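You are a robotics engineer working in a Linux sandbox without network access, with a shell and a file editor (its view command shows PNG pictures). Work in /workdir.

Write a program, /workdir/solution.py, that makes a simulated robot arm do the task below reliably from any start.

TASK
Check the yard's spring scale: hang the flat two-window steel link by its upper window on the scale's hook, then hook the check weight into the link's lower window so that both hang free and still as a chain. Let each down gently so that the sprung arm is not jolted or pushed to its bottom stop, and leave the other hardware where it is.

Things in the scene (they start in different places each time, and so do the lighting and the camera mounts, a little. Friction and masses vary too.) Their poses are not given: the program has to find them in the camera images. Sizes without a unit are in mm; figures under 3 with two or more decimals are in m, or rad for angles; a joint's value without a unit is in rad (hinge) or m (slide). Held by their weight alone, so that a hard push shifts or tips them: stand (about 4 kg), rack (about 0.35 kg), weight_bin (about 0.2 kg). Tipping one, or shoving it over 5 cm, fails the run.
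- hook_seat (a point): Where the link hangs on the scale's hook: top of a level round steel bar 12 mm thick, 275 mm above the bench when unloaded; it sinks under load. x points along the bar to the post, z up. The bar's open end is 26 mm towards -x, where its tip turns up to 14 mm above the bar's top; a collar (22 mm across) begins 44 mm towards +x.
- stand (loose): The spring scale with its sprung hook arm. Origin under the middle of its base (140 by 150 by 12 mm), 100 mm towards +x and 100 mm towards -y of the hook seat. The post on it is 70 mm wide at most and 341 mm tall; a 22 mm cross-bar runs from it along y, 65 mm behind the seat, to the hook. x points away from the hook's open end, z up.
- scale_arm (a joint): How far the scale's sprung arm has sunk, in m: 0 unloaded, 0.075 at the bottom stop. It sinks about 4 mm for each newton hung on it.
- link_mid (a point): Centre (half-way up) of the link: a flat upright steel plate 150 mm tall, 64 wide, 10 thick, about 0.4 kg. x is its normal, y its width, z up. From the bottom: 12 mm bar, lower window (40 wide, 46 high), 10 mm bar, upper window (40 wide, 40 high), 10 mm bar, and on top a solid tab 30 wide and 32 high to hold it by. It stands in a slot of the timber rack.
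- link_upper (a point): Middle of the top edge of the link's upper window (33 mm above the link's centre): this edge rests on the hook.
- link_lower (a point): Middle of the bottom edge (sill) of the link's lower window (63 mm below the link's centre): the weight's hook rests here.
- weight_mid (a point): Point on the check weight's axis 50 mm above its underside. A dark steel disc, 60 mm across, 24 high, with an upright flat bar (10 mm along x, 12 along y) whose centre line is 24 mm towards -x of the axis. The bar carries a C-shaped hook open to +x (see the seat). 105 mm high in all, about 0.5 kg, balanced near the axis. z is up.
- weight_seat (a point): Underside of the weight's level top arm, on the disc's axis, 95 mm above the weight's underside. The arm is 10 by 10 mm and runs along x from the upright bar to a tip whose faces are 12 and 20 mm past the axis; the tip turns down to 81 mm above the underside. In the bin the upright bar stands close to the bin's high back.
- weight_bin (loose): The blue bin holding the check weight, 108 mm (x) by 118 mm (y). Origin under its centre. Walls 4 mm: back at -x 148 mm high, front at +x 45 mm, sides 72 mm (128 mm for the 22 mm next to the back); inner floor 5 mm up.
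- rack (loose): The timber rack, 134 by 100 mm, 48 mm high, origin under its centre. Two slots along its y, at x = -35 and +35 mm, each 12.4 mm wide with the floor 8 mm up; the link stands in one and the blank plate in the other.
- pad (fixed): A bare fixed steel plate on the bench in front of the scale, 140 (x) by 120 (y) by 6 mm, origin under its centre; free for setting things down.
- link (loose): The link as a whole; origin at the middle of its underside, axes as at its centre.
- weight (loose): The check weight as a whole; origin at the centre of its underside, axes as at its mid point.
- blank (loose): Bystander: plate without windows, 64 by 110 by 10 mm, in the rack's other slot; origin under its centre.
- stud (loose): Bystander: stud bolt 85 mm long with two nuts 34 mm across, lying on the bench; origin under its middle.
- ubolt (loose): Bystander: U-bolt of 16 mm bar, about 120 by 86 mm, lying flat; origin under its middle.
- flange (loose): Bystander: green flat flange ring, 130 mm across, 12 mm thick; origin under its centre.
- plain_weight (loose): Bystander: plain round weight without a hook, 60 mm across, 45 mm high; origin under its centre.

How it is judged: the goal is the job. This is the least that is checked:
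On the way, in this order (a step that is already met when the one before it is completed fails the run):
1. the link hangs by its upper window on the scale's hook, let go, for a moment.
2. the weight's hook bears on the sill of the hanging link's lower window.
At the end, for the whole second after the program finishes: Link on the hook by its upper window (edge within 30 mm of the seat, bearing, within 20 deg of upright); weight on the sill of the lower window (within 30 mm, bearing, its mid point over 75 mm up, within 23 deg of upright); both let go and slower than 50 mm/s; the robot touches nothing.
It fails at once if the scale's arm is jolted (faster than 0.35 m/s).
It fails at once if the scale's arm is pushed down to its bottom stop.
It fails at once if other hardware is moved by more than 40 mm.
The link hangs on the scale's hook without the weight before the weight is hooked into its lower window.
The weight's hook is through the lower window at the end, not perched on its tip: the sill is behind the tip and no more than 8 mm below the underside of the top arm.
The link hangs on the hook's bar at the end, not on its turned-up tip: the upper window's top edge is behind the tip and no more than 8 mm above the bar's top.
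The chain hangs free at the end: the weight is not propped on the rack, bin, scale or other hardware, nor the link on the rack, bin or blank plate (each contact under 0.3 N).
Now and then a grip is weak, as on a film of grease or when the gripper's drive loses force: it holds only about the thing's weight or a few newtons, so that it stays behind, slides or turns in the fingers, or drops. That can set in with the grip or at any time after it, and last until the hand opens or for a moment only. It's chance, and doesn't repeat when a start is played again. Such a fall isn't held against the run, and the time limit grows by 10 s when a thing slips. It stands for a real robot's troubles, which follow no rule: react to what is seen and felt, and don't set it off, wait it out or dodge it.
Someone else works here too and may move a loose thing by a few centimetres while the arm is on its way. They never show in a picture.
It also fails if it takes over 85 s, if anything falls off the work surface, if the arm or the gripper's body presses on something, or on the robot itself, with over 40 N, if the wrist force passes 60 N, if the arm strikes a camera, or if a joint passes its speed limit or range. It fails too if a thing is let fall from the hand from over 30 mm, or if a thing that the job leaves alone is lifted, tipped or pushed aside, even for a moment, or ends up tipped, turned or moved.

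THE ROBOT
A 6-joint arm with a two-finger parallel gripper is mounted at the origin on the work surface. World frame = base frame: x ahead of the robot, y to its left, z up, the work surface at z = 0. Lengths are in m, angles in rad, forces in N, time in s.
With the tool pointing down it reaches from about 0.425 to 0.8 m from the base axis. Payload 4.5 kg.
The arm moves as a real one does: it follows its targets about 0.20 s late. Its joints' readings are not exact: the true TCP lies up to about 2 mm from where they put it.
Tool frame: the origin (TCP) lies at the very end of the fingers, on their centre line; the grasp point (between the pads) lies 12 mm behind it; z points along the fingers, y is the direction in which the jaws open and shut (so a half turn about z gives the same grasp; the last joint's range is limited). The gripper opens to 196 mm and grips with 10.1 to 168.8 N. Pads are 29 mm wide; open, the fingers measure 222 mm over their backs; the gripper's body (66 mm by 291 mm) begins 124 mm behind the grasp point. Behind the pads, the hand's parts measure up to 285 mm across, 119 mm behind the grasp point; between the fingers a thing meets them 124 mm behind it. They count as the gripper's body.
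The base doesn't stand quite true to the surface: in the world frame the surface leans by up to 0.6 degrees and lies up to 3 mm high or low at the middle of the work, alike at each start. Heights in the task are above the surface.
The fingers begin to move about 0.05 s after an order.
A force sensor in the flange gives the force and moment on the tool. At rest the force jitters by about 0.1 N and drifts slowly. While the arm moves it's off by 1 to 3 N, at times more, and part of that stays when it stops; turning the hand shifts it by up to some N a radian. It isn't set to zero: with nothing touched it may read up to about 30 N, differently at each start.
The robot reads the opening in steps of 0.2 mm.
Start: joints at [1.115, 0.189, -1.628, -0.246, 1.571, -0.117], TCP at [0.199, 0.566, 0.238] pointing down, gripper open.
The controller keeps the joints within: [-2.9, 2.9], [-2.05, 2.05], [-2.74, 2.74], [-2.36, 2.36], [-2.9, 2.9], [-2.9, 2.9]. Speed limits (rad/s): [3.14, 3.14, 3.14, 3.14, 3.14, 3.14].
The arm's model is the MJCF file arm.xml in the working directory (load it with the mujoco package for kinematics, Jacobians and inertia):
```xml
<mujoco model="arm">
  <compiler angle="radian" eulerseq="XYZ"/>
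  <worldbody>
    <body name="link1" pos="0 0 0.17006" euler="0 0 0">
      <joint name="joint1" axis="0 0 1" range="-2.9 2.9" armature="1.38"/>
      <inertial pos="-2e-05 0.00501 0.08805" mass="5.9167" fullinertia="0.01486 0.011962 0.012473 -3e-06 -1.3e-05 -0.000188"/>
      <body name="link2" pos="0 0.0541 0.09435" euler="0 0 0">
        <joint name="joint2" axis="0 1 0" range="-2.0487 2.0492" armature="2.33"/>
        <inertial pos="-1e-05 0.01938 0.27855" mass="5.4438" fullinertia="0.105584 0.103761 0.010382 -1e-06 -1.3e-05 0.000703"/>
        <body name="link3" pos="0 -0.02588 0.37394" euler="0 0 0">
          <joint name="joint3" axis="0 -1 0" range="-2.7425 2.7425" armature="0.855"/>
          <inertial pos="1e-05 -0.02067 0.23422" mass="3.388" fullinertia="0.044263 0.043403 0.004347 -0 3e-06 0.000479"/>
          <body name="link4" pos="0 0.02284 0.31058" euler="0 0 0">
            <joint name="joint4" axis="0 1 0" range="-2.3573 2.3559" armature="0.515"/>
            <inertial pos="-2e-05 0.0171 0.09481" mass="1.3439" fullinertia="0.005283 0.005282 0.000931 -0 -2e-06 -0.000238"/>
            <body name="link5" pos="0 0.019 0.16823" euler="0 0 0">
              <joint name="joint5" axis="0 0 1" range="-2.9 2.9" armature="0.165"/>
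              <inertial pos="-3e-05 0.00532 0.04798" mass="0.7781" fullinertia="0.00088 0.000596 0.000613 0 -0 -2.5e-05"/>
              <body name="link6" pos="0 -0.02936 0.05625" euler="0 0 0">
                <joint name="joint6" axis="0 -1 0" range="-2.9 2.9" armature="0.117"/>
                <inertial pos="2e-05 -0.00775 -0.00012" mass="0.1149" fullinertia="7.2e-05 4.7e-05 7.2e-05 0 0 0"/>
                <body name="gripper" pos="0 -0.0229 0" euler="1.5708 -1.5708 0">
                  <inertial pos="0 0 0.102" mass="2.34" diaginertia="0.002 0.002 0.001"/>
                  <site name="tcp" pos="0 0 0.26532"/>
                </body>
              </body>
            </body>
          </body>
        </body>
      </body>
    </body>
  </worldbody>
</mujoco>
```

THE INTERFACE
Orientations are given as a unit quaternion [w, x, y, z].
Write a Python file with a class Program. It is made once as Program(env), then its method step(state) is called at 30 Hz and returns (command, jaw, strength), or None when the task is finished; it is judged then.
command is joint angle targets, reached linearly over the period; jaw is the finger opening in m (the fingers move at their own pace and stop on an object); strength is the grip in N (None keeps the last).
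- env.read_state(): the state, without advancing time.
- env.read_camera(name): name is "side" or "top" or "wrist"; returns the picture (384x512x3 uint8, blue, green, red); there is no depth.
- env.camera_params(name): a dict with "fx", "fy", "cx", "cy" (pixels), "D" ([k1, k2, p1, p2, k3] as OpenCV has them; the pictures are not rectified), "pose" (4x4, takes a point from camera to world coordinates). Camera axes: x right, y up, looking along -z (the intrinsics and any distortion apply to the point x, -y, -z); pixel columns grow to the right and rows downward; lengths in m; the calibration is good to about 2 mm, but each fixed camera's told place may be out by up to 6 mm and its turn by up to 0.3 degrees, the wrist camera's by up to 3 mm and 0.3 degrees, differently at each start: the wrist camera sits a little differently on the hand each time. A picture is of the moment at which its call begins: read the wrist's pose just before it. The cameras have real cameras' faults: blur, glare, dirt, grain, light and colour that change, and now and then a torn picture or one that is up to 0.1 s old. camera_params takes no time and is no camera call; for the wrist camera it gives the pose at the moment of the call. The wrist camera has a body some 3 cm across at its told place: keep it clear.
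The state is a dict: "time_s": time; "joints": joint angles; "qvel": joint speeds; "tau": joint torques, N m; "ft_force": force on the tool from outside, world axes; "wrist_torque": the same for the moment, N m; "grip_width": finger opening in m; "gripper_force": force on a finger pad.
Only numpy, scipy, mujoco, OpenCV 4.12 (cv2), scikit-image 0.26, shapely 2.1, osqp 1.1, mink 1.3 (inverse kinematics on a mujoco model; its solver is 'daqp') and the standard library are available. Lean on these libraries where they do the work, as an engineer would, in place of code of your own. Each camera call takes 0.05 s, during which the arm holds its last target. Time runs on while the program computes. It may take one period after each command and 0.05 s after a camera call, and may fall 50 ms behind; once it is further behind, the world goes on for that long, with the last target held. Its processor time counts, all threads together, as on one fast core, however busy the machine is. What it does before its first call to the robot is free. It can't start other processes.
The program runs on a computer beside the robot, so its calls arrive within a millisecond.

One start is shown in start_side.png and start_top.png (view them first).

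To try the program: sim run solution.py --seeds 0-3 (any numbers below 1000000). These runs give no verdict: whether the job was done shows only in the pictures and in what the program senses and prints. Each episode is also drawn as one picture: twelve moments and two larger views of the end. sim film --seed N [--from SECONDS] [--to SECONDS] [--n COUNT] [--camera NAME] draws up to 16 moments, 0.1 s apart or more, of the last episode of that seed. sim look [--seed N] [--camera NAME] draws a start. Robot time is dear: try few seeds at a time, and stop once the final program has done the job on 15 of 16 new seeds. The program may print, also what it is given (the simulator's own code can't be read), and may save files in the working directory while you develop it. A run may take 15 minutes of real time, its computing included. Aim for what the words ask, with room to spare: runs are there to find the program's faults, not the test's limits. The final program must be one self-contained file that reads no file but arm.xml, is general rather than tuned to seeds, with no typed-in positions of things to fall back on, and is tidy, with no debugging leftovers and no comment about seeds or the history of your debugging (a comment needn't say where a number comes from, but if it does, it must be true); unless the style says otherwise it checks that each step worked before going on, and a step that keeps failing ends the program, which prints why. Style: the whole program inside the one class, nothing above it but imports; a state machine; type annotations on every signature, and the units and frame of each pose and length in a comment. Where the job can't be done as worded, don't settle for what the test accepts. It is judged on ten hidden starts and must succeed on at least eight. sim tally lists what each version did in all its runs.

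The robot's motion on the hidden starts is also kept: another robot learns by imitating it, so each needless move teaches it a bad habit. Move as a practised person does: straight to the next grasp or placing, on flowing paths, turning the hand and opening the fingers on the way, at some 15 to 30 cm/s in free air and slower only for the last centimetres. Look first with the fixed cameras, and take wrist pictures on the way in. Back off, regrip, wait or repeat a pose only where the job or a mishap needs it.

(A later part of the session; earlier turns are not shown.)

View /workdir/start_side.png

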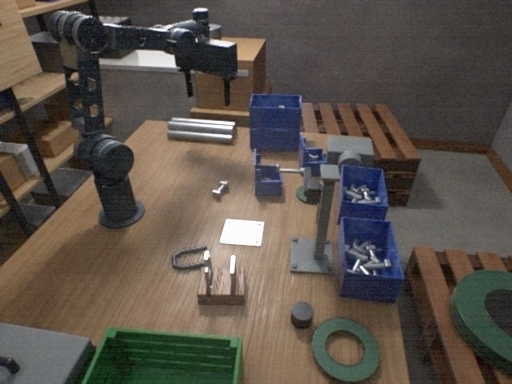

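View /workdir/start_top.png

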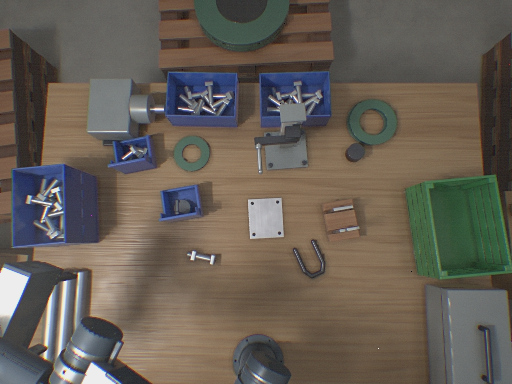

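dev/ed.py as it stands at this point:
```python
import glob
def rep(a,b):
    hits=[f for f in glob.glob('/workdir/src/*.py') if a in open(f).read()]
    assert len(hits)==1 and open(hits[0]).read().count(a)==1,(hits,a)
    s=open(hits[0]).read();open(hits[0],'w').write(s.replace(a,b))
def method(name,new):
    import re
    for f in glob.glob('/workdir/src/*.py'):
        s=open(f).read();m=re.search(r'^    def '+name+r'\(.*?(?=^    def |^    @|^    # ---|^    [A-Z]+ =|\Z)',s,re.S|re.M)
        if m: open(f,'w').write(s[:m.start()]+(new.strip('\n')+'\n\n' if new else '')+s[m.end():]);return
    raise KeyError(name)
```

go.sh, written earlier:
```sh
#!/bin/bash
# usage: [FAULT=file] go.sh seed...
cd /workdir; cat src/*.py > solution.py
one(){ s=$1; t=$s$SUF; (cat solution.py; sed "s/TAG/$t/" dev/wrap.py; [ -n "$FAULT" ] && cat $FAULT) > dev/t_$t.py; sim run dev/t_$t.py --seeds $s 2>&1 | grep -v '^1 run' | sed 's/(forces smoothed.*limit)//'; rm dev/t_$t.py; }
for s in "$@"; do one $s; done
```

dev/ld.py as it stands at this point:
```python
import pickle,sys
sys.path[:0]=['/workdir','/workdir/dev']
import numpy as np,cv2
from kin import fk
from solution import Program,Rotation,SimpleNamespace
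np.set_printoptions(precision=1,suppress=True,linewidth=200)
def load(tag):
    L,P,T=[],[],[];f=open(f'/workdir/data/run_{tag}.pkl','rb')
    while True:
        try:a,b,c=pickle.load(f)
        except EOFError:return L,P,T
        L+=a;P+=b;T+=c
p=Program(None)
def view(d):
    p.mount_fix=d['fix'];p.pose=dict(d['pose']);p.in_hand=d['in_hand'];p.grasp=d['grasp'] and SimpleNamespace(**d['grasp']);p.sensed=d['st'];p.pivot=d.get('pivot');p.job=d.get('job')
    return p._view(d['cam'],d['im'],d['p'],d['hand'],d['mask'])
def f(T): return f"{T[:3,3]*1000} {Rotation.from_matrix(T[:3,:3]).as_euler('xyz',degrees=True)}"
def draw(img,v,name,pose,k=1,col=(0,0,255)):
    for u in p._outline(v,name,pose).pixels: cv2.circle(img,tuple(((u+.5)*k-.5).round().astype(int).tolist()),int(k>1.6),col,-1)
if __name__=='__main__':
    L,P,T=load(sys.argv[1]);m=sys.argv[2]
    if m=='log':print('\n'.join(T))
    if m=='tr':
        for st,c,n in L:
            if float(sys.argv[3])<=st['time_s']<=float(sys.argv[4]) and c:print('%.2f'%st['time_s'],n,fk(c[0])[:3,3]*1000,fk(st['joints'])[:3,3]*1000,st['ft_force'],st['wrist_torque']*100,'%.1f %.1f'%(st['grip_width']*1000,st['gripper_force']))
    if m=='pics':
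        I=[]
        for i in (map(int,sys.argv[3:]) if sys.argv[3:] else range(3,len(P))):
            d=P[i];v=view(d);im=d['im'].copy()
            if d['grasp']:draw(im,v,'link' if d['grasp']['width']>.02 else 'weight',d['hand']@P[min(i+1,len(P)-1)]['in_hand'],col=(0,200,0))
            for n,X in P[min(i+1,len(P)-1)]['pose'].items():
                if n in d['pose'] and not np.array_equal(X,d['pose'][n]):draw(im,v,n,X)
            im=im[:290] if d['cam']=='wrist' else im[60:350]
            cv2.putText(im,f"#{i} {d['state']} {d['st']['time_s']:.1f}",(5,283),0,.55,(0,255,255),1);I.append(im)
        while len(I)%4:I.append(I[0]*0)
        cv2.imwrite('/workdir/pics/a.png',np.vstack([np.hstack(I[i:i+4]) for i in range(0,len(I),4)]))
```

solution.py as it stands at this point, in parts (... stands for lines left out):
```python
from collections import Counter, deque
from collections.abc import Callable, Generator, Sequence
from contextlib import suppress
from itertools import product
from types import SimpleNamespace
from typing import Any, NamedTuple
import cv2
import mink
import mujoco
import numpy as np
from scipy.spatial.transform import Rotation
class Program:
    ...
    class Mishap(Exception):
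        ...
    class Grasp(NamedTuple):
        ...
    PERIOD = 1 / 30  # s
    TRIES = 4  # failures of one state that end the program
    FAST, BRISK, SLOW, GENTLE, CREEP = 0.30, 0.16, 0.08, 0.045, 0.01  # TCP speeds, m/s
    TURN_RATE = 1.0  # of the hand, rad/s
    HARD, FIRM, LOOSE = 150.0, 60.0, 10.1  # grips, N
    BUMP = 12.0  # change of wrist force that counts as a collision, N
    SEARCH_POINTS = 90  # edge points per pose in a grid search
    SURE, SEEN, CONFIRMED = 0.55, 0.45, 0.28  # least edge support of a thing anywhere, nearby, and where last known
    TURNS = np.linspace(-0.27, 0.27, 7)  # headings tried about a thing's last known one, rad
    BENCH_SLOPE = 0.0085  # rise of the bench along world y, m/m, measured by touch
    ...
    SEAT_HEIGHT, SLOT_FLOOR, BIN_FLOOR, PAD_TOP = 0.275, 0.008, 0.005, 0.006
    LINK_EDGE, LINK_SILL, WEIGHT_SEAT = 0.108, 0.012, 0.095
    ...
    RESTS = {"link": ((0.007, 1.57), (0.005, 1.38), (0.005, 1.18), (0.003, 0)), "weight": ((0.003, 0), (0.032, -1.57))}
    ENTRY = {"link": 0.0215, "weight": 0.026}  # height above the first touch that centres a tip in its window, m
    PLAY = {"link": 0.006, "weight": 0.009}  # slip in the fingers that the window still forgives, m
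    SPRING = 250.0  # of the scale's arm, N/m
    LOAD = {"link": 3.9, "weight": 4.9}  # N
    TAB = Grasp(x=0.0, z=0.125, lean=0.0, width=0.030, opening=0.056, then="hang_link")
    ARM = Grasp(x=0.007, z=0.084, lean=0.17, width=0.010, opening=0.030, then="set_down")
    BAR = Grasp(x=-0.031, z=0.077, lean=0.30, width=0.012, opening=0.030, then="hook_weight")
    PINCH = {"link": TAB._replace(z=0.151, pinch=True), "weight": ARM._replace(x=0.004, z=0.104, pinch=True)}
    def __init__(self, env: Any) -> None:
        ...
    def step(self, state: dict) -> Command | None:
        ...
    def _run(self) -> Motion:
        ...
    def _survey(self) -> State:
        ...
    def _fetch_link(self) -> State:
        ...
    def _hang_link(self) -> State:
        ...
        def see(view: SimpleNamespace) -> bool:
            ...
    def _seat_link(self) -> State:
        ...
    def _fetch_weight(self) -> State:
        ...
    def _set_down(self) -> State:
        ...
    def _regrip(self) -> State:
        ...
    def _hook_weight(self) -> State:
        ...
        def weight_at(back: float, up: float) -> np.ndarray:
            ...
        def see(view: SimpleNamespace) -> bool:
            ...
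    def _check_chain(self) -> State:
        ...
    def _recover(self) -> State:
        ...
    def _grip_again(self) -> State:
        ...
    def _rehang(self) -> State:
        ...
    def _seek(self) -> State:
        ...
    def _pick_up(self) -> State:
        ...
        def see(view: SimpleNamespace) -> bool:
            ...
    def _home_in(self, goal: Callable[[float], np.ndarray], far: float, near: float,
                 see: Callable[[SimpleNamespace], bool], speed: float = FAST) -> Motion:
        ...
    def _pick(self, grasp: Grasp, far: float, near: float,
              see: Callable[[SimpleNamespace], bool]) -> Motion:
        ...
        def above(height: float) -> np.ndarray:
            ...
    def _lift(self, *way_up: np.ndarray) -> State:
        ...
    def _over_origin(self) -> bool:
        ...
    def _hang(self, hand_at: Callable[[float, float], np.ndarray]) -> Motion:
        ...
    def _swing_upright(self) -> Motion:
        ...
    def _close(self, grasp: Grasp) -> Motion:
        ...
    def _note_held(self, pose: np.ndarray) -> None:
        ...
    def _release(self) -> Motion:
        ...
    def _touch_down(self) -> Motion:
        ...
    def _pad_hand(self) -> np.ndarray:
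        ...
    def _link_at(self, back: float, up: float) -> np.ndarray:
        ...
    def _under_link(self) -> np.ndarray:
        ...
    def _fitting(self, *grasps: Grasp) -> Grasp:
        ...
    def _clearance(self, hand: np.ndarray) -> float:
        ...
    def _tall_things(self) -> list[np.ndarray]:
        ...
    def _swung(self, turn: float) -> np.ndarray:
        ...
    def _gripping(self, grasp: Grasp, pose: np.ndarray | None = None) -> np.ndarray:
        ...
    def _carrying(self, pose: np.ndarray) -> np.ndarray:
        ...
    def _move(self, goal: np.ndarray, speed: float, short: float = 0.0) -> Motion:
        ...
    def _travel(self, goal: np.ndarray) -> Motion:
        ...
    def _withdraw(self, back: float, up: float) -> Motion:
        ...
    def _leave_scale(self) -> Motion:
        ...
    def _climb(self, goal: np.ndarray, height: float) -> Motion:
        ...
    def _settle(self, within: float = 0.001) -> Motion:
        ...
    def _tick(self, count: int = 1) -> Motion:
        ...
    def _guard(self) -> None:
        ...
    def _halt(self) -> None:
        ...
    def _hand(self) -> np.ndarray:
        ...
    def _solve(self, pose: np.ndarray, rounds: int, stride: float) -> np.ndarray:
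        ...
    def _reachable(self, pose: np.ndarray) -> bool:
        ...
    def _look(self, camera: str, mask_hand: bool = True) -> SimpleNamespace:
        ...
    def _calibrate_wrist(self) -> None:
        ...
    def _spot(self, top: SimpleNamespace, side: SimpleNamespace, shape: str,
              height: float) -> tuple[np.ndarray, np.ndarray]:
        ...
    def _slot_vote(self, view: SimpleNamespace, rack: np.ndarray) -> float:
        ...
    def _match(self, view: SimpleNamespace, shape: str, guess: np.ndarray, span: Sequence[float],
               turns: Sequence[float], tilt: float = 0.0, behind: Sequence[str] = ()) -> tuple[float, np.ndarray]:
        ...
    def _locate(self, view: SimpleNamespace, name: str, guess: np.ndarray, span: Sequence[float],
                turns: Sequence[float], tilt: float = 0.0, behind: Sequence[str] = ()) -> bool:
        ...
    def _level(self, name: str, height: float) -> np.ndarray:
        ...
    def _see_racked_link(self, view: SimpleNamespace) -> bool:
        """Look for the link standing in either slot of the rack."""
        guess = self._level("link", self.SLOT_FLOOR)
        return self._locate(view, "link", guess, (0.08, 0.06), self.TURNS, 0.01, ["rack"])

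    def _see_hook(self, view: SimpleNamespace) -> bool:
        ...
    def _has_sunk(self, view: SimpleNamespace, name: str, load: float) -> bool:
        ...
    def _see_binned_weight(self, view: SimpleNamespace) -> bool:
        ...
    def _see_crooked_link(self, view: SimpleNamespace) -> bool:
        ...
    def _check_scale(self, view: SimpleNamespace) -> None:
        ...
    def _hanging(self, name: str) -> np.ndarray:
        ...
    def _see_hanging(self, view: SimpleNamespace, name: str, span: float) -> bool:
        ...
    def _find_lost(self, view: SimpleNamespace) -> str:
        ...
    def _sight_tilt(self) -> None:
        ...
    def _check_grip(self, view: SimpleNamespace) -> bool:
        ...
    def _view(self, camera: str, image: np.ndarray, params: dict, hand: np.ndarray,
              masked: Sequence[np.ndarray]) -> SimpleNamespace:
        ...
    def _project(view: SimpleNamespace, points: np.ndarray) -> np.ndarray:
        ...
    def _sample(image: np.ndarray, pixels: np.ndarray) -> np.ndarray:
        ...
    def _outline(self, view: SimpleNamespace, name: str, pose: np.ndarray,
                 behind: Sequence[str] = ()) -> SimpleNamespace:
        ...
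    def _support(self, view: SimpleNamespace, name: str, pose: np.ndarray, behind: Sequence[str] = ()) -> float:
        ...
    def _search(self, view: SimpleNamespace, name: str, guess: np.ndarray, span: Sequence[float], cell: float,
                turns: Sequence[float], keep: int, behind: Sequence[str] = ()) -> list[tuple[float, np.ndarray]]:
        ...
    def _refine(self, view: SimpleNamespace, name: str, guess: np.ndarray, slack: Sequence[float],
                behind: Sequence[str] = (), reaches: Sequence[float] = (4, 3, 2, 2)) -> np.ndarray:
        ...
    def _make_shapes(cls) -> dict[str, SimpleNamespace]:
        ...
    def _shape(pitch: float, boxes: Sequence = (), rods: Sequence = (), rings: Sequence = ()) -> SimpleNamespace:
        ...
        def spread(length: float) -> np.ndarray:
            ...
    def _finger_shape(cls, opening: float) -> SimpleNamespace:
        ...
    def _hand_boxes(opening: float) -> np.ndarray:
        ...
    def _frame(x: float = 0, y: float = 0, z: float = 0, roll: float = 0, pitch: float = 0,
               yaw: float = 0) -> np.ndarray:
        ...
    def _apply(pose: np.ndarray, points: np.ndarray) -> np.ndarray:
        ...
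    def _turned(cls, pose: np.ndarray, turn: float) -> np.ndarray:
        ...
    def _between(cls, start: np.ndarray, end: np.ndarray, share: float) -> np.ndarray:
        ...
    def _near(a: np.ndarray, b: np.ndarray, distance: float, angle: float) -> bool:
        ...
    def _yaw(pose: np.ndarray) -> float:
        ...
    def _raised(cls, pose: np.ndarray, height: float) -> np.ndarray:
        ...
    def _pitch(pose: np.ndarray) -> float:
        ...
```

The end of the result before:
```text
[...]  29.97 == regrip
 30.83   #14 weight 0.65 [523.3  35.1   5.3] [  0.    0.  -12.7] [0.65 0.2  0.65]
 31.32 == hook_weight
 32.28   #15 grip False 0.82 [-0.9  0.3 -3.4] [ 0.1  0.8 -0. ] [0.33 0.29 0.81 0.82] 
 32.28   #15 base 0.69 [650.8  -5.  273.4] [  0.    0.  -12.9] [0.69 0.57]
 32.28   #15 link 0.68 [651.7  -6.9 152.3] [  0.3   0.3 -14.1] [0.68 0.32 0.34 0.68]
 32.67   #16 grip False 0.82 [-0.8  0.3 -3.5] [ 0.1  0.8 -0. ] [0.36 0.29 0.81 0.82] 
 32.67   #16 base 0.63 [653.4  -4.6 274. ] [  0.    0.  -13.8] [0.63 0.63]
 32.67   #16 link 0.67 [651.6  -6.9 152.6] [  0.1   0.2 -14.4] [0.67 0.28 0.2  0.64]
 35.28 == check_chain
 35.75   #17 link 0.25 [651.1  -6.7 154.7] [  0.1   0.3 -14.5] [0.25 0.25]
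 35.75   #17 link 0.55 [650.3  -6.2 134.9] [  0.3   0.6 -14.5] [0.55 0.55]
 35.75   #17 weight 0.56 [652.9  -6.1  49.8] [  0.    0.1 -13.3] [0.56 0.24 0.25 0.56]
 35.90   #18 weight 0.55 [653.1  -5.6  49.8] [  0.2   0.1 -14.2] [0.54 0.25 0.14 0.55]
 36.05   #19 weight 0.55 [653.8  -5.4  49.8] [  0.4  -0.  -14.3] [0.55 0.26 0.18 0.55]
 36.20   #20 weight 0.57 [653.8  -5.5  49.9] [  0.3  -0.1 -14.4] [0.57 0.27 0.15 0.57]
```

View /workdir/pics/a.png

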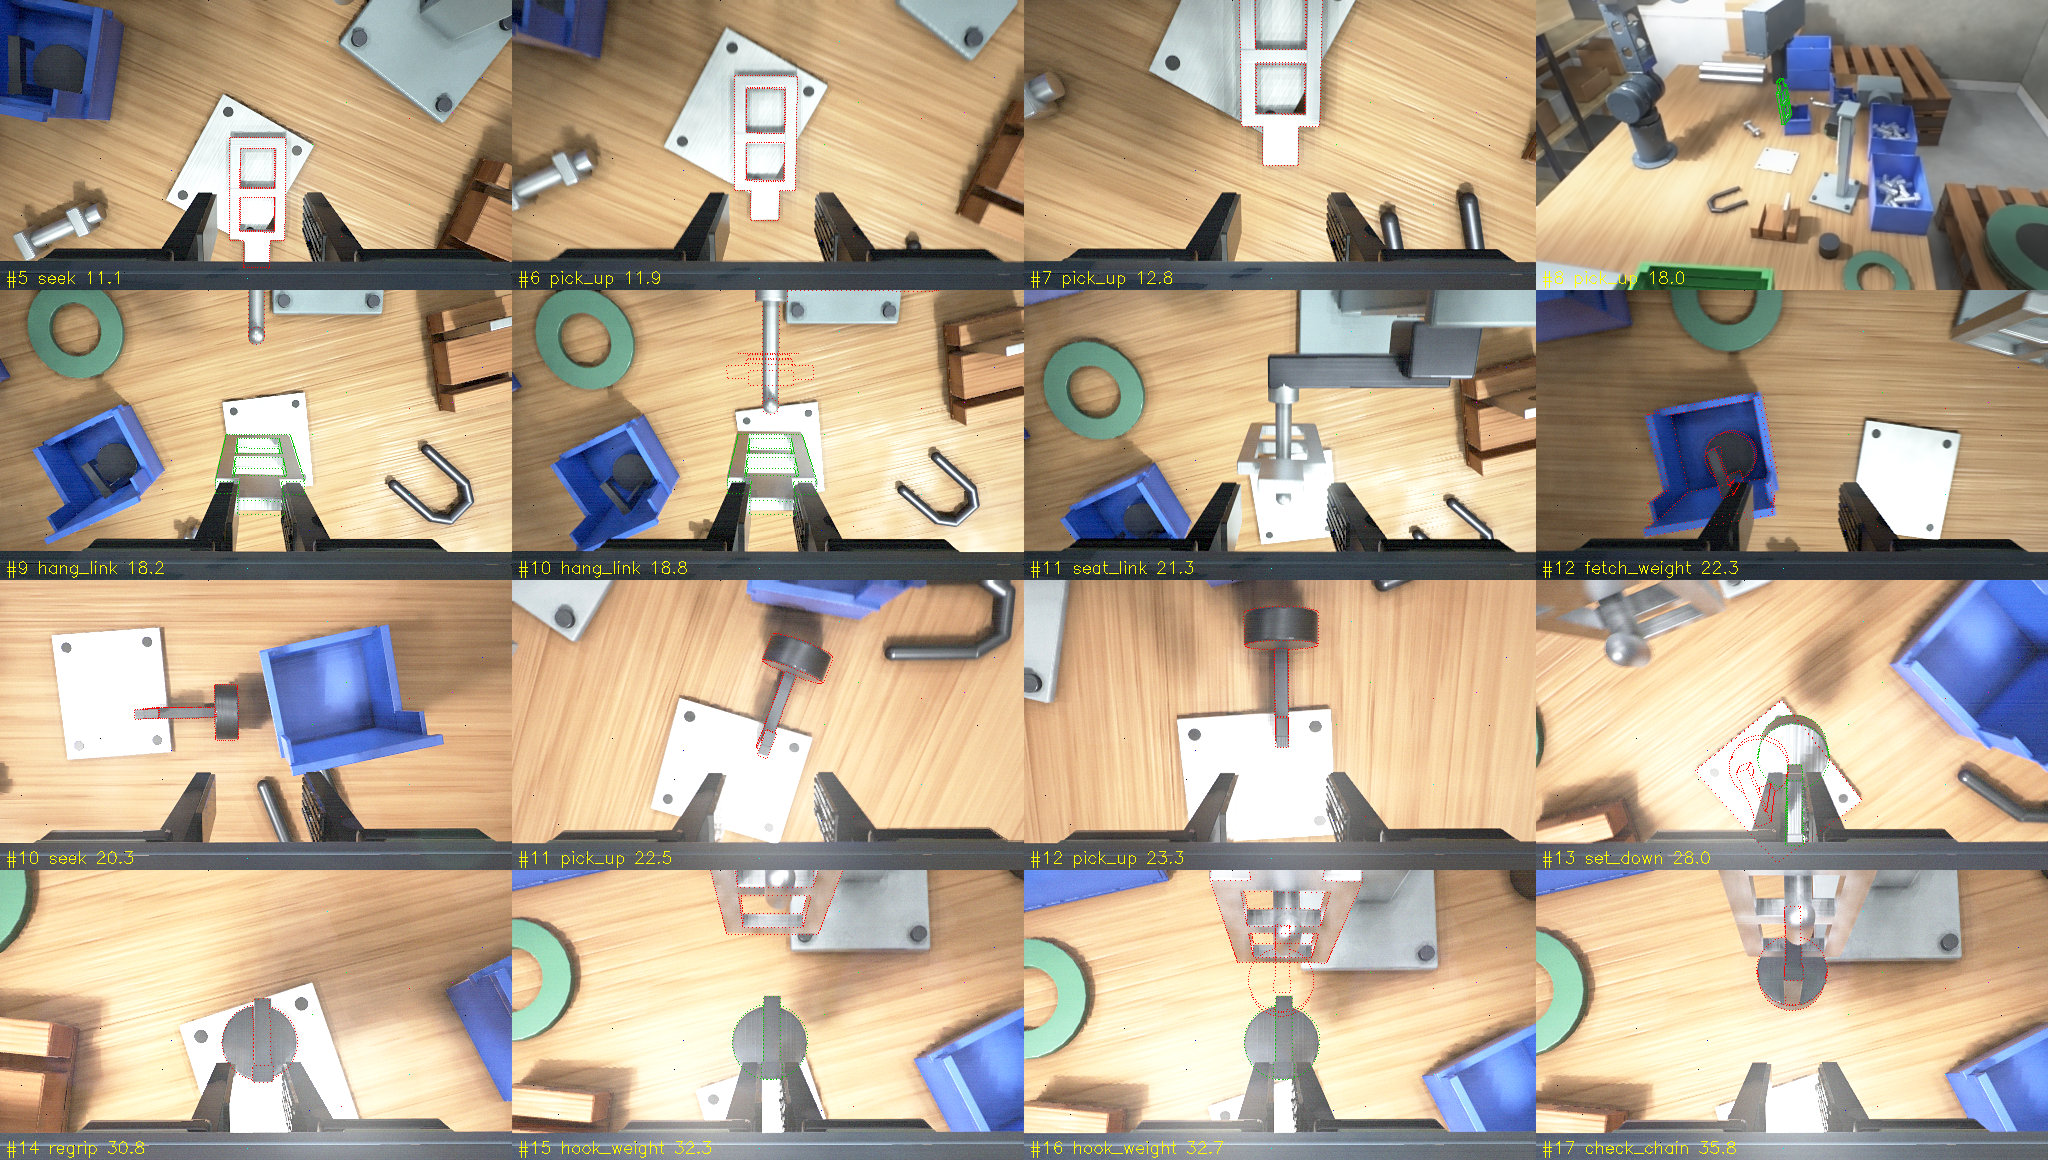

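```bash
cd /workdir/dev; python - <<'E'
from ed import *
rep('''self._level("link", self.SLOT_FLOOR)
        return self._locate(view, "link", guess, (0.08, 0.06)''','''self._level("rack", self.SLOT_FLOOR)
        return self._locate(view, "link", guess, (0.085, 0.07)''')
E
cd ..; cat > dev/f_weak.py <<'E'

    def fault(s,st,c):
        if not hasattr(s,'hit'): s.hit=set(); s.on=False; s.k=0
        if c is None: return c
        s.k=s.k+1 if s.grasp else 0
        if s.grasp and s.grasp.then not in s.hit and s.k>(5 if s.job=='link' else 8): s.hit.add(s.grasp.then); s.on=True
        if c[1]>0: s.on=False
        return (c[0],c[1],10.1) if s.on else c
E
FAULT=dev/f_weak.py SUF=k dev/go.sh 6; python dev/ld.py 6k log | grep -E '==|!!'; dev/go.sh 20 21 22; cat > dev/sp.py <<'E'
from ld import *
I=[]
for s in sys.argv[1:]:
    L,P,T=load(s);t=np.array([a['time_s'] for a,_,_ in L]);x=np.array([fk(a['joints'])[:3,3] for a,_,_ in L]);v=np.linalg.norm(np.diff(x,axis=0),axis=1)/np.diff(t)
    im=np.full((260,1900,3),255,np.uint8)
    for y in(0,.1,.2,.3):cv2.line(im,(0,int(250-y*600)),(1900,int(250-y*600)),(200,200,200))
    for d in P:cv2.line(im,(int(d['st']['time_s']*70),240),(int(d['st']['time_s']*70),260),(0,0,255))
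    for i in range(1,len(L)):
        if L[i][2]!=L[i-1][2]:cv2.putText(im,L[i][2],(int(t[i]*70),15),0,.45,(0,0,0))
    cv2.polylines(im,[np.c_[t[1:]*70,250-v*600].astype(np.int32)],0,(255,0,0));I.append(im);print(s,'min q3 %.2f'%min(a['joints'][2] for a,_,_ in L))
cv2.imwrite('pics/a.png',np.vstack(I))
E
python dev/sp.py 20 21 22
```

View /workdir/pics/a.png

```text
seed 6: ran (27.03 s, 0.58 s of it while the program computed)
  peaks : {'wrist_N': 8.64, 'joint_speed': 0.28}
  printed:
    fetch_link: the grip is weak.
    fetch_weight: the grip is weak.
    hook_weight: the grip is weak.
    The link and the weight hang still on the scale.
seed 6 drawn, picture: /workdir/pics/film_30_6.png
  0.00 == survey
  0.65 == fetch_link
  4.22 !! the grip is weak
  4.22 == recover
  4.22 == grip_again
  5.18 == hang_link
  6.92 == seat_link
  9.44 == fetch_weight
 13.16 !! the grip is weak
 13.16 == recover
 13.16 == grip_again
 14.59 == set_down
 17.24 == regrip
 18.59 == hook_weight
 18.76 !! the grip is weak
 18.76 == recover
 18.76 == grip_again
 19.52 == hook_weight
 23.42 == check_chain
seed 20: ran (31.29 s, 0.94 s of it while the program computed)
  peaks : {'wrist_N': 6.96, 'joint_speed': 0.55}; upsets: ['stand was moved 26 mm at 11.6 s']
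  printed:
    fetch_weight: the grip is weak.
    The link and the weight hang still on the scale.
seed 20 drawn, picture: /workdir/pics/film_31_20.png
seed 21: ran (22.81 s, 0.51 s of it while the program computed)
  peaks : {'wrist_N': 7.64, 'joint_speed': 0.32}
  printed:
    The link and the weight hang still on the scale.
seed 21 drawn, picture: /workdir/pics/film_32_21.png
seed 22: ran (24.42 s, 0.56 s of it while the program computed)
  peaks : {'wrist_N': 8.01, 'joint_speed': 0.28}
  printed:
    The link and the weight hang still on the scale.
seed 22 drawn, picture: /workdir/pics/film_33_22.png
20 min q3 -2.65
21 min q3 -2.62
22 min q3 -2.64
```

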